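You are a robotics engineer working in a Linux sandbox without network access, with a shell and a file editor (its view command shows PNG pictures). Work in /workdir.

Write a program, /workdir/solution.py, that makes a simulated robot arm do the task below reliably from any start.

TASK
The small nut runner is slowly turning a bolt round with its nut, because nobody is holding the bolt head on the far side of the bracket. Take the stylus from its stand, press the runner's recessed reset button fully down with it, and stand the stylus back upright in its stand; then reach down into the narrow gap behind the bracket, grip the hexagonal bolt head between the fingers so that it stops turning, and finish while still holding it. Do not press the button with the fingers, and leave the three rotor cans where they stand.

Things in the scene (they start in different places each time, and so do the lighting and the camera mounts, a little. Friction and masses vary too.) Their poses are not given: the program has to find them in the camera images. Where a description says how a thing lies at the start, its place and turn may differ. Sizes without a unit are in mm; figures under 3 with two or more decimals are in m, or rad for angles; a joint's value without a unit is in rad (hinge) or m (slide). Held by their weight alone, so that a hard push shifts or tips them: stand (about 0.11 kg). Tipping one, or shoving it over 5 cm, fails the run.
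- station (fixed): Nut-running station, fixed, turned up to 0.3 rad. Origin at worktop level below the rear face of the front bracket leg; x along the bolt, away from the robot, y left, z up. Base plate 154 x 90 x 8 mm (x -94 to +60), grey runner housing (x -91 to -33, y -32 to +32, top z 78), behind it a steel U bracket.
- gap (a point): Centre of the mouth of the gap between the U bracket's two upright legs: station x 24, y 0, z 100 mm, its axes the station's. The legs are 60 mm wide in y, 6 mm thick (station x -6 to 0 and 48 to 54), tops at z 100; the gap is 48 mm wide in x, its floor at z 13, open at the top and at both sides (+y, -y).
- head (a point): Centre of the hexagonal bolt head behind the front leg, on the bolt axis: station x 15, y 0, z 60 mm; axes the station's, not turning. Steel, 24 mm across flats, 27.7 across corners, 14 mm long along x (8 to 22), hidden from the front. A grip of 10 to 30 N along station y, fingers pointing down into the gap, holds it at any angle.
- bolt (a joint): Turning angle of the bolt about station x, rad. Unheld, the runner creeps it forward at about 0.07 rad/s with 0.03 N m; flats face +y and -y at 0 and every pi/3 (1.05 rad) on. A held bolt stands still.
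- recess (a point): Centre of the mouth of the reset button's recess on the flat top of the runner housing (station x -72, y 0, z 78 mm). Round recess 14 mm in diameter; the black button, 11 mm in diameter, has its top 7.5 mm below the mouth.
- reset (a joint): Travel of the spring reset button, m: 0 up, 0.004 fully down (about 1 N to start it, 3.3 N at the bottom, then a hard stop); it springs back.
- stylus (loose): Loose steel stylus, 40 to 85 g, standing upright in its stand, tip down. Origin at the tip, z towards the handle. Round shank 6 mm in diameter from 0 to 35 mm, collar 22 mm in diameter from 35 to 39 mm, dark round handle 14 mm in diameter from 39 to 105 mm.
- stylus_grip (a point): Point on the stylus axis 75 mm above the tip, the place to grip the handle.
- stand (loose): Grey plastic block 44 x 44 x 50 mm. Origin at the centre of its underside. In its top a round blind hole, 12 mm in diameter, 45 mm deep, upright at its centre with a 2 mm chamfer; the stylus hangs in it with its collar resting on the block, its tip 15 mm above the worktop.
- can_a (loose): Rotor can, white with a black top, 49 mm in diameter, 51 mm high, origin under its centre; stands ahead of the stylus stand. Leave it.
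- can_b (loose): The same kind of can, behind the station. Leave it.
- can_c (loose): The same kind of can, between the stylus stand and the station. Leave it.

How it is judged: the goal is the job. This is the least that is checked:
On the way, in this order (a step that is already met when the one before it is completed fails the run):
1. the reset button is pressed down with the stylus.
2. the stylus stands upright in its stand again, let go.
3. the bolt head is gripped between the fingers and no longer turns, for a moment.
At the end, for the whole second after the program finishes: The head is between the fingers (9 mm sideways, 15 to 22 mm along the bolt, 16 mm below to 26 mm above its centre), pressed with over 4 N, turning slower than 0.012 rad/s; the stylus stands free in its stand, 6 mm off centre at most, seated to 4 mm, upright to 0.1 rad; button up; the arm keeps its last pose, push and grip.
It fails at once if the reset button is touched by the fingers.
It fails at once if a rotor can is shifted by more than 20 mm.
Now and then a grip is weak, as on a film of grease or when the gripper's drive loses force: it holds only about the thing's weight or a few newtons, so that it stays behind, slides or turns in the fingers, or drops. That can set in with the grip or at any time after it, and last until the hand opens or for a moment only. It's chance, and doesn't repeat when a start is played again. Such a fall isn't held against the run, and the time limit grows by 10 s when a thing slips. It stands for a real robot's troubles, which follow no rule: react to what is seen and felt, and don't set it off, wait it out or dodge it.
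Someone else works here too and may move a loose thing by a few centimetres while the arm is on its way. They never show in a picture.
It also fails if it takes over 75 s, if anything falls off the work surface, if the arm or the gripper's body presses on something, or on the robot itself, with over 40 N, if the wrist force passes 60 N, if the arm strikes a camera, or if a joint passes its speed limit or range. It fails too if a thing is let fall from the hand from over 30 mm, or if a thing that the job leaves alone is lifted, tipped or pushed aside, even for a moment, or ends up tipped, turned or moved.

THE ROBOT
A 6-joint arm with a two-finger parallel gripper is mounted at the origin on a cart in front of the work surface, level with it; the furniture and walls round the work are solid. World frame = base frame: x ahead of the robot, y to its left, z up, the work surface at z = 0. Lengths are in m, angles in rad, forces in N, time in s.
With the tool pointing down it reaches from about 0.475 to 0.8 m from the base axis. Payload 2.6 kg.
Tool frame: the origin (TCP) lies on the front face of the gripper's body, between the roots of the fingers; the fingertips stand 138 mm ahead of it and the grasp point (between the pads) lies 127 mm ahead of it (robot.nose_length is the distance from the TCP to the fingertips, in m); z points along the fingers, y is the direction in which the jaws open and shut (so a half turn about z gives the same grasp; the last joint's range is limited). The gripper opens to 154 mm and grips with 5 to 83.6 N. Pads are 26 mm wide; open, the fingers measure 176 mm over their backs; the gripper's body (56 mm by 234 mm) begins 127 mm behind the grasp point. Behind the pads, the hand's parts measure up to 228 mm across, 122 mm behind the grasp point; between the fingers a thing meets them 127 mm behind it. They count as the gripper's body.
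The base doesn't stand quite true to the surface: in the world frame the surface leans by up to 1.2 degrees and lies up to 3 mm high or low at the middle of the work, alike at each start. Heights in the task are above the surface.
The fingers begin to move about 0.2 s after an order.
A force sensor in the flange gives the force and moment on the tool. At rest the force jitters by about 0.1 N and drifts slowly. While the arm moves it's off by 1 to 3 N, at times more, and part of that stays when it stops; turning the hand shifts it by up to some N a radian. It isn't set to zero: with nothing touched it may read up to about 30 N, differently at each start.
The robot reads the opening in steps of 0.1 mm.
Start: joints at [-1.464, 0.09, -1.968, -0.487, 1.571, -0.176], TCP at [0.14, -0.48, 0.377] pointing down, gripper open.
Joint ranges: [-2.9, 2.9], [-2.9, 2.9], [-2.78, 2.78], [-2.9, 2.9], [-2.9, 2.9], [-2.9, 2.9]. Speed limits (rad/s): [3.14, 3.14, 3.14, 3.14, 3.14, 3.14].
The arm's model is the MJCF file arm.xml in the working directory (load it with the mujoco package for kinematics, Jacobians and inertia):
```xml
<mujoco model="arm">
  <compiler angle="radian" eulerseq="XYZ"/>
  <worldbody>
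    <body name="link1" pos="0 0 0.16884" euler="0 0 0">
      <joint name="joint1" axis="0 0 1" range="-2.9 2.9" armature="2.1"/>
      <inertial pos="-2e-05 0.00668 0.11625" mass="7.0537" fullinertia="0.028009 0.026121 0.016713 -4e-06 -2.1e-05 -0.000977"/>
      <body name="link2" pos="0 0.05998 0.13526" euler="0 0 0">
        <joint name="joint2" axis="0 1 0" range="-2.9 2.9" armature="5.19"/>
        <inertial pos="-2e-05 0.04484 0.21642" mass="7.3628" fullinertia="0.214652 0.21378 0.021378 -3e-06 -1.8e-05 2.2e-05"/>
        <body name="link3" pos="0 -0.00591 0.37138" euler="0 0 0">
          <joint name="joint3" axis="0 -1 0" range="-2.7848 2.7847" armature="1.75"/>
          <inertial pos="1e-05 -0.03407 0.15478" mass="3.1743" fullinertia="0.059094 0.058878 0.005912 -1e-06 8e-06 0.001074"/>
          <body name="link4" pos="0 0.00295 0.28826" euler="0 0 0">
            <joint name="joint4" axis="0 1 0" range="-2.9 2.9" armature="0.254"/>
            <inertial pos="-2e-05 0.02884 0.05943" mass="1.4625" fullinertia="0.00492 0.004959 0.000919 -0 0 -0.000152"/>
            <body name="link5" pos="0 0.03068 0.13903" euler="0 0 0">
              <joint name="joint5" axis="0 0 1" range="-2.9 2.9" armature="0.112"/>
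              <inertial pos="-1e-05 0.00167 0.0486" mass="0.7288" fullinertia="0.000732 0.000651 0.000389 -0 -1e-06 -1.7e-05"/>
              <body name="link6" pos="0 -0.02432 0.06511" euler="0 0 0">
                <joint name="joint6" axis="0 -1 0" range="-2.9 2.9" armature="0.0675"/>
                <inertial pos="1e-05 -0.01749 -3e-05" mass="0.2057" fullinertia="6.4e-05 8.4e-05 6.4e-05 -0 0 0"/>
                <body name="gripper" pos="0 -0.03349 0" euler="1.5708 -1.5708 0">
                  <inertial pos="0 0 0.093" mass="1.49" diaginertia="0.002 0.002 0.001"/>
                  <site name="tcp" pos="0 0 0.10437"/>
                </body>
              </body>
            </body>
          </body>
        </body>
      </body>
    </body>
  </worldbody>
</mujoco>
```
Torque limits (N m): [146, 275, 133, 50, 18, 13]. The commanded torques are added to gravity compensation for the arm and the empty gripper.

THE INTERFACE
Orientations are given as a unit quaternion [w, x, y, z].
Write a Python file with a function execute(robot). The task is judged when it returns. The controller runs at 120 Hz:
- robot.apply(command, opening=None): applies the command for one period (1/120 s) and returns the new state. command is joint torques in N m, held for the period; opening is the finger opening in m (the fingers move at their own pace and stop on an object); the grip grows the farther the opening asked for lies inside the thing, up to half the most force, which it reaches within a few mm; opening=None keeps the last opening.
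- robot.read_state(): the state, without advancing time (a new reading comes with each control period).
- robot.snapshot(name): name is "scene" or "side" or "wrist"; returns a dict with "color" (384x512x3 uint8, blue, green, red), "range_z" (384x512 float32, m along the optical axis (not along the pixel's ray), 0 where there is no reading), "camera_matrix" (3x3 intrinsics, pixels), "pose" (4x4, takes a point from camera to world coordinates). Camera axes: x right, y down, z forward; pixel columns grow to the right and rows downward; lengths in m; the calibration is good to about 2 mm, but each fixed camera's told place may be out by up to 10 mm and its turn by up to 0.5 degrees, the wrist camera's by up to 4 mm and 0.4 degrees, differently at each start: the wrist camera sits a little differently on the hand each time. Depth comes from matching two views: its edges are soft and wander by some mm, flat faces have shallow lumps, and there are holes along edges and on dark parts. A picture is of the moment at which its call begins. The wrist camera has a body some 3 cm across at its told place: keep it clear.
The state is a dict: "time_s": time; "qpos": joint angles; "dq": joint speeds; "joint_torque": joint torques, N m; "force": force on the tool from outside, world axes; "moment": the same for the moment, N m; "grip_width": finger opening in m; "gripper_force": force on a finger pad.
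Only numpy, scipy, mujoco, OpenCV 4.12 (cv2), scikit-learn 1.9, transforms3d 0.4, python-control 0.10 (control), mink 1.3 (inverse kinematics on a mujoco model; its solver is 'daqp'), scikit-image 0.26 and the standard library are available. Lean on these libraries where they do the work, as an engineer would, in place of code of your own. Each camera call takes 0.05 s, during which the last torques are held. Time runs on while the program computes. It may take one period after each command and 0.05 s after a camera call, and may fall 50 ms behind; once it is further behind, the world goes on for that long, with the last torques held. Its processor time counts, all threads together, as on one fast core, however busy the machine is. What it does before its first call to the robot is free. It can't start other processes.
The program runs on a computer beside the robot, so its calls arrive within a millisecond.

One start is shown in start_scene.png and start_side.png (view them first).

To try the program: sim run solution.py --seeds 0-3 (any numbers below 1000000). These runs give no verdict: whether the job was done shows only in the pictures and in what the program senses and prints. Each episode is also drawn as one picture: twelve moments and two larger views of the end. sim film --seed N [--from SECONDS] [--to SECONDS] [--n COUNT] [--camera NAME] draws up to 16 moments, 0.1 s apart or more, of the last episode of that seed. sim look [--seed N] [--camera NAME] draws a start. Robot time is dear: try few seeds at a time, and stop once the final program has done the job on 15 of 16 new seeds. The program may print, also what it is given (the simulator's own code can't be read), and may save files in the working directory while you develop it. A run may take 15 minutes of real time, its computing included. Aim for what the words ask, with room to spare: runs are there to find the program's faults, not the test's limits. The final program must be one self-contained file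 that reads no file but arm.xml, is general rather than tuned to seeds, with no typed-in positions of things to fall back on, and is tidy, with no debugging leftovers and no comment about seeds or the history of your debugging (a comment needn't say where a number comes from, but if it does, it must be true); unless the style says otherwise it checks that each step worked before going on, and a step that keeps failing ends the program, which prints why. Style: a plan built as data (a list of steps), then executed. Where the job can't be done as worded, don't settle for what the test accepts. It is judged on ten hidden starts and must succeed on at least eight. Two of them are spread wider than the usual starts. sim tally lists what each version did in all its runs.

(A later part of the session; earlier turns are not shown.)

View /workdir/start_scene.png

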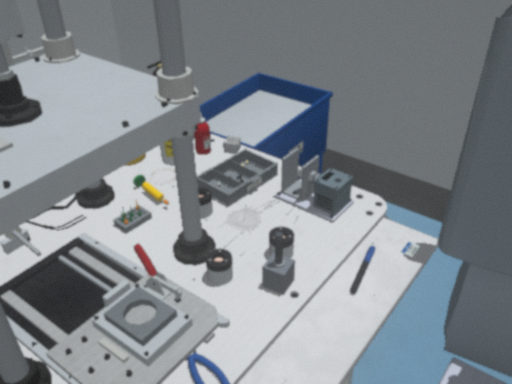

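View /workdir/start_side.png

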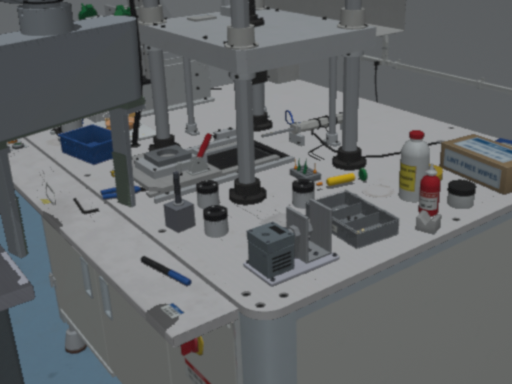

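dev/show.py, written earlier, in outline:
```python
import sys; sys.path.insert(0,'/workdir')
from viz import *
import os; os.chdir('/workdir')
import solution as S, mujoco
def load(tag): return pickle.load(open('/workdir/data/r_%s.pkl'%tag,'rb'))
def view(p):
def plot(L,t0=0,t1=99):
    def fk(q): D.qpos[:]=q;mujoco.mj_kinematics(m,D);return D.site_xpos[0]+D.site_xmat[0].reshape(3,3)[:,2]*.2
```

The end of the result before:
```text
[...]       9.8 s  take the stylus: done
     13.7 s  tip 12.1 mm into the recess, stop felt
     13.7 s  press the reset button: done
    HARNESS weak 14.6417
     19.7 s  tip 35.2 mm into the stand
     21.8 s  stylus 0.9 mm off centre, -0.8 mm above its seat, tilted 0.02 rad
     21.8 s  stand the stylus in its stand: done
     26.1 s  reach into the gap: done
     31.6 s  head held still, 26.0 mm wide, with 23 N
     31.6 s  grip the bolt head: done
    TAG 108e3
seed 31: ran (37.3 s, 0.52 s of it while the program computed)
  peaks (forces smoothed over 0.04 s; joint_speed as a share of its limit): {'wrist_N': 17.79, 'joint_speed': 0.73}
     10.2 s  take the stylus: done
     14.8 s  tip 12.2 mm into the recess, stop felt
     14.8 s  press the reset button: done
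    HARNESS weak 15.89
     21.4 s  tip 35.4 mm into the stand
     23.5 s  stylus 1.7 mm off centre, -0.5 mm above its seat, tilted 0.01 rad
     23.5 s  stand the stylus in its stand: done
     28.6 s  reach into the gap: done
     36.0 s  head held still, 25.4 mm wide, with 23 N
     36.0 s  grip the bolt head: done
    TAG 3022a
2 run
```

```bash
cd /workdir; sed -n "/^seed 24:/,/TAG/p" data/log3.txt | sed -n '/ 17.8 s/,/ 41.0/p'; sed -n "/^seed 26:/,/TAG/p" data/log3.txt | sed -n '/ 18.6 s/,$p'; for n in 28 29 30 31; do sed -n "/^seed $n:/,/TAG/p" data/log3.txt | grep 'DBG grip' | tail -1; done; cd dev; python show.py 7aeed 18 33; cp ../pics/a.png ../pics/c.png; python show.py 46e76 24 38; cp ../pics/b.png ../pics/d.png; cd ..; sim film --seed 26 --from 24 --to 31.6 --n 12 --camera side
```

View /workdir/pics/c.png

View /workdir/pics/d.png

```text
     17.8 s  stand the stylus in its stand: the stylus is not seen standing in its stand
       DBG fallen [ 0.4741 -0.1079  0.0415] [ 0.02  -0.842  0.539] 1.0 701 799 834
       DBG fallen [ 0.4739 -0.0978  0.0351] [-0.021  0.843 -0.538] 1.0 570 712 834
       DBG fallen [ 0.4743 -0.1077  0.0414] [ 0.023 -0.841  0.54 ] 1.0 756 830 863
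       DBG fallen [ 0.4738 -0.0876  0.0285] [-0.007  0.839 -0.544] 0.9 500 814 863
       DBG room 0.012 (array([-0.01,  0.2 , -0.98]), np.float64(1.6))
       DBG free [ 0.4733 -0.0914  0.0316] [ 0.023 -0.859  0.512] 0.8 1035
       DBG grip [0.065  0.     0.1653] [-0.737 -0.    -0.676] 1.0 1112 1303
     27.6 s  pick up the fallen stylus: done
       DBG room 0.063 (array([ 0.27,  0.69, -0.68]), np.float64(-1.94))
       DBG grip [0.0644 0.     0.1653] [-0.733 -0.    -0.68 ] 1.0 1102 1307
       DBG [ 0.4671 -0.0232] [ 0.4677 -0.0208  0.0006] 0.16 0.156 0.91 0.97
       DBG grip [0.0646 0.     0.1659] [-0.73  -0.    -0.683] 1.0 1114 1286
       DBG [ 0.4677 -0.0228] [ 0.4677 -0.0206  0.0007] 0.16 0.156 0.92 0.99
       DBG grip [0.0642 0.     0.1657] [-0.728 -0.    -0.686] 1.0 1067 1250
       DBG grip [0.0643 0.     0.1658] [-0.727 -0.    -0.686] 1.0 1014 1192
     33.5 s  tip 0.8 mm into the stand
     33.5 s  stand the stylus in its stand: the stylus did not go into the hole
       DBG room 0.062 (array([ 0.26,  0.68, -0.69]), np.float64(-1.94))
       DBG grip [0.0612 0.     0.163 ] [-0.726 -0.    -0.687] 1.0 1058 1231
       DBG [ 0.4677 -0.0226] [ 0.4676 -0.021   0.0007] 0.16 0.157 0.89 0.97
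       DBG grip [0.061 0.    0.163] [-0.727 -0.    -0.687] 1.0 1080 1264
       DBG [ 0.4676 -0.023 ] [ 0.4678 -0.0205  0.0007] 0.16 0.154 0.92 0.99
       DBG grip [0.0613 0.     0.1632] [-0.726 -0.    -0.687] 1.0 1102 1266
       DBG grip [0.0611 0.     0.1631] [-0.727 -0.    -0.687] 1.0 1031 1219
     37.1 s  tip -3.5 mm into the stand
     37.1 s  stand the stylus in its stand: the stylus did not go into the hole
       DBG room 0.062 (array([ 0.26,  0.68, -0.69]), np.float64(-1.94))
       DBG grip [0.0642 0.     0.166 ] [-0.727 -0.    -0.687] 1.0 960 1141
       DBG [ 0.4678 -0.0225] [ 0.4679 -0.0206  0.0005] 0.16 0.153 0.9 0.98
       DBG grip [0.0638 0.     0.1659] [-0.725 -0.    -0.688] 1.0 1015 1197
       DBG [ 0.4659 -0.0226] [ 0.4679 -0.0205  0.0005] 0.16 0.148 0.91 0.98
       DBG grip [0.0638 0.     0.1661] [-0.724 -0.    -0.69 ] 1.0 1110 1284
       DBG grip [0.0642 0.     0.1663] [-0.724 -0.    -0.69 ] 1.0 1073 1238
     41.0 s  tip 0.8 mm into the stand
     18.6 s  pick up the fallen stylus: there is no room for a slanting grip on the stylus
       DBG fallen [ 0.4791 -0.1164  0.0088] [ 0.997 -0.054  0.052] 1.0 645 854 946
       DBG fallen [ 0.4622 -0.1157  0.0078] [-0.997  0.044 -0.057] 1.0 866 946 946
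       DBG fallen [ 0.4847 -0.1167  0.0093] [ 0.995 -0.074  0.061] 1.0 628 870 958
       DBG fallen [ 0.4625 -0.1152  0.0081] [-0.997  0.056 -0.05 ] 1.0 863 958 958
       DBG room 0.020 (array([-0., -0., -1.]), np.float64(-0.06))
       DBG free [ 0.4996 -0.1163  0.0106] [-0.998  0.047 -0.053] 1.0 2944
       DBG room 0.049 (array([ 0.01,  0.01, -1.  ]), np.float64(0.82))
    TAG 7aeed
       DBG grip [0.0005 0.     0.2064] [-0.01 -0.   -1.  ] 1.0 633 787
       DBG grip [0.0003 0.     0.2026] [-0.007 -0.    -1.   ] 1.0 690 896
       DBG grip [ 0.0006 -0.      0.1997] [-0.008 -0.    -1.   ] 1.0 714 927
       DBG grip [ 0.001 -0.     0.2  ] [-0.008 -0.    -1.   ] 1.0 698 902
picture: /workdir/pics/part_0_26.png
```

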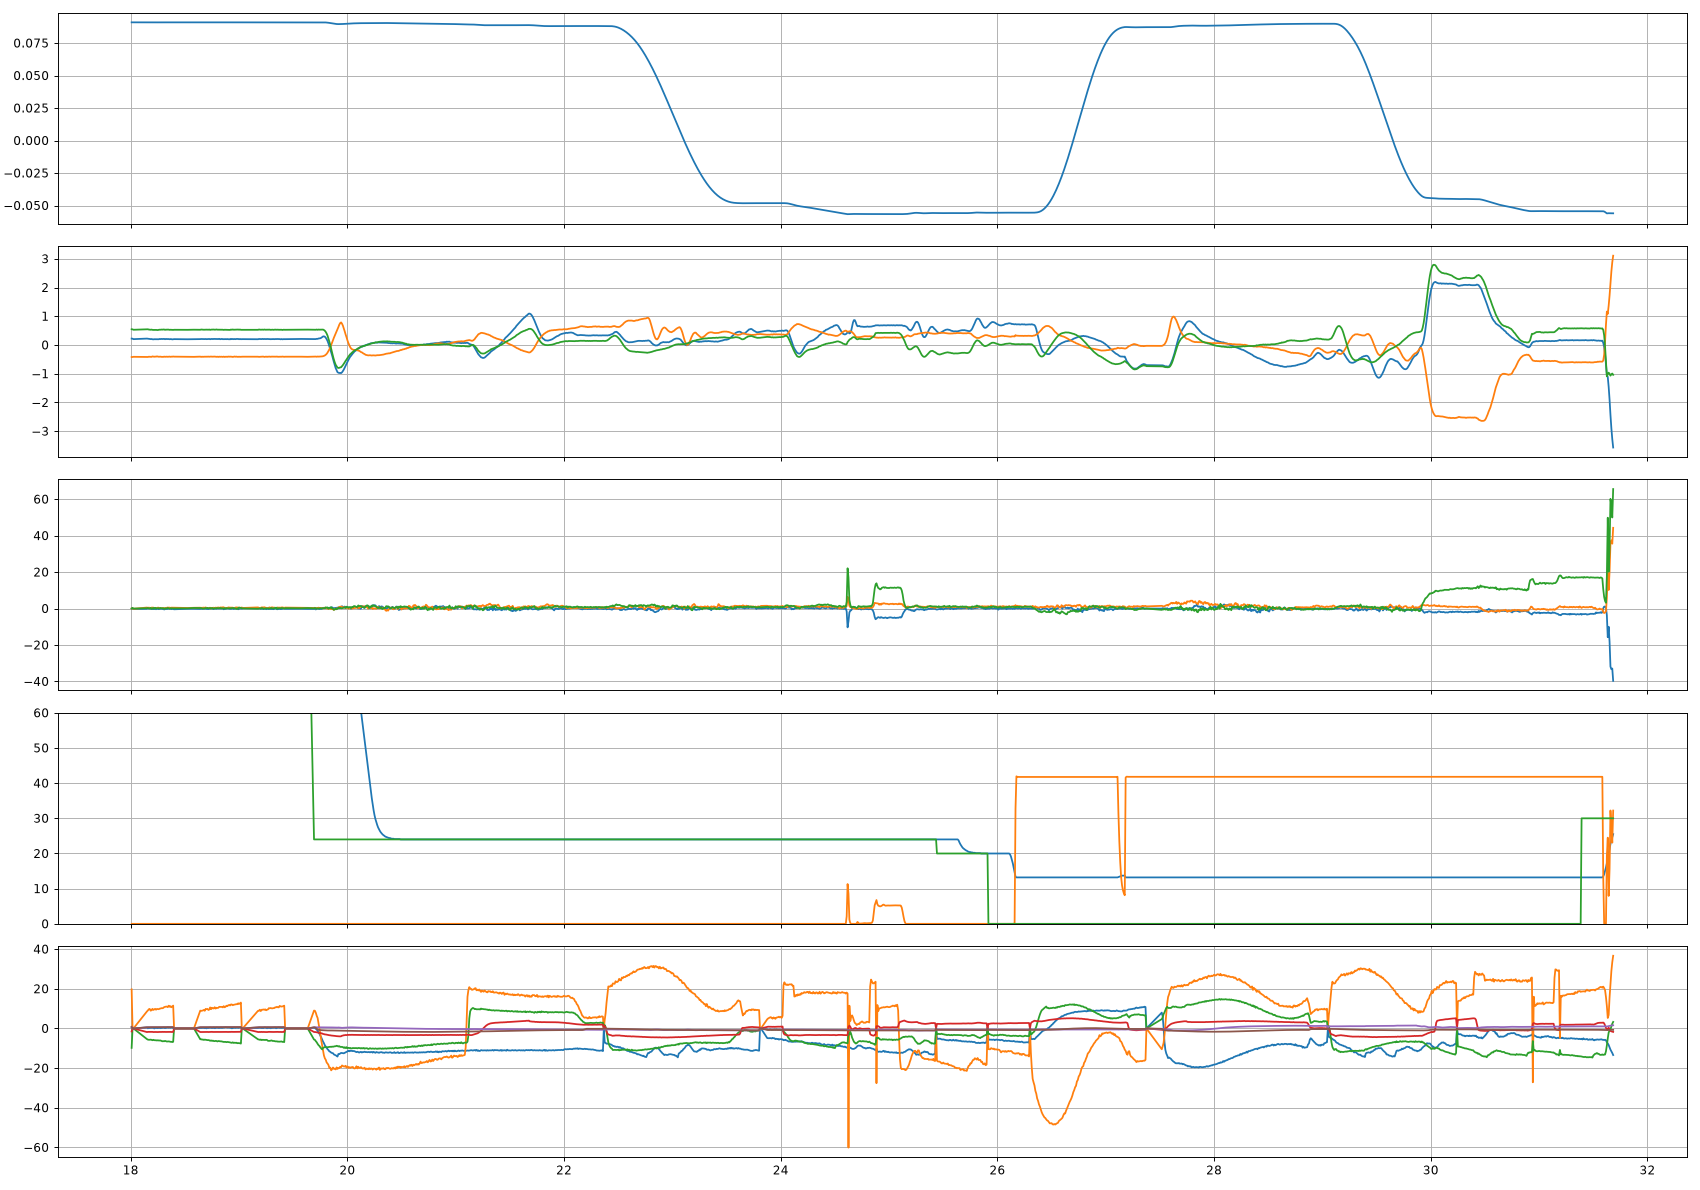

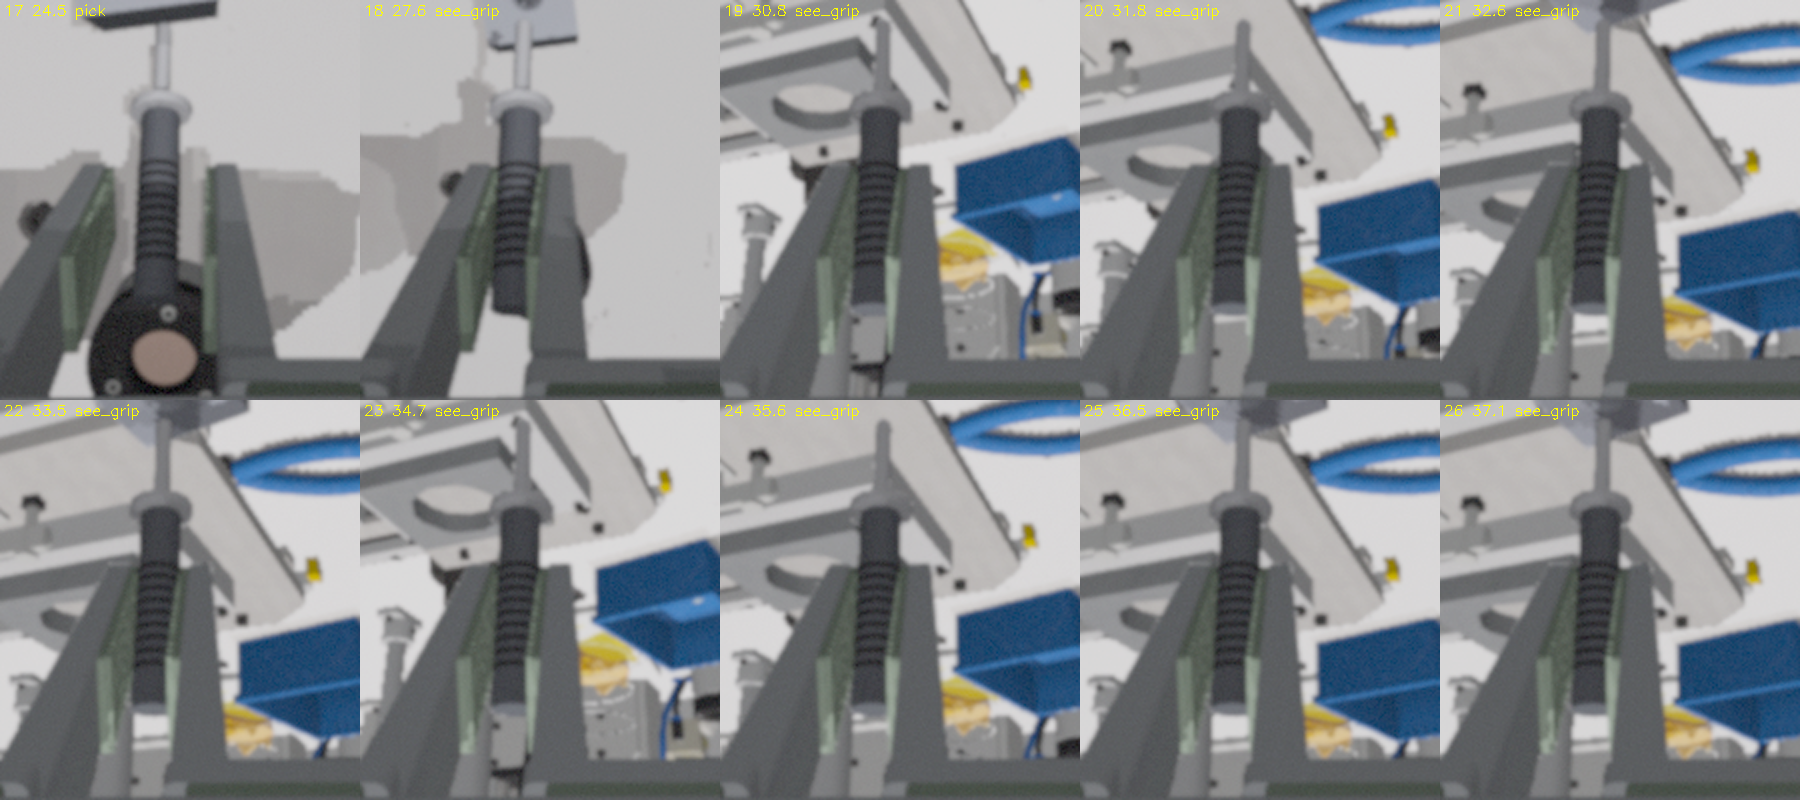

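```bash
cd /workdir/dev; cat > v13.py <<'E'
from show import *
L,P,O=load('46e76');ims=[]
fig,ax=plt.subplots(2,3,figsize=(22,14))
for k,i in enumerate((20,21,22)):
    p=P[i];v=view(p);c=cv2.resize(p['shot']['color'][60:220,170:310],None,fx=4,fy=4,interpolation=cv2.INTER_CUBIC)
    for X,col in ((S.transform(p['tool']@p['grip'],np.array([[0,0,0],[0,0,.037],[0,0,.105]])),(0,0,255)),(S.transform(p['stand'],np.array([[0,0,.05]])),(0,255,0))):
        for u,w in zip(*v.project(X)[:2]): cv2.circle(c,(int((u-170+.5)*4),int((w-60+.5)*4)),3,col,-1)
    ims.append(c)
    X=S.transform(np.linalg.inv(p['tool']@p['grip']),v.cloud(1,.05));m=(np.hypot(X[:,0],X[:,1])<.03)&(X[:,2]>-.02)&(X[:,2]<.12)
    a=m&(abs(X[:,1])<.004);ax[0,k].scatter(X[a,2],X[a,0],s=4);m&=(np.hypot(X[:,0],X[:,1])<.013);ax[1,k].scatter(X[m,2],X[m,1],s=4,c=X[m,0])
for a in ax.flat:a.set_aspect('equal');a.grid()
print(p['cam'],p['state']['grip_width'])
plt.tight_layout();plt.savefig('pics/a.png',dpi=80);a=cv2.imread('pics/a.png');b=np.hstack(ims);cv2.imwrite('pics/a.png',np.vstack([a[:,:b.shape[1]+80],np.pad(b,((0,0),(0,80),(0,0)))]))
E
python v13.py
```

View /workdir/pics/a.png

```text
[-0.00401431  0.00307521  0.        ] 0.0132
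```

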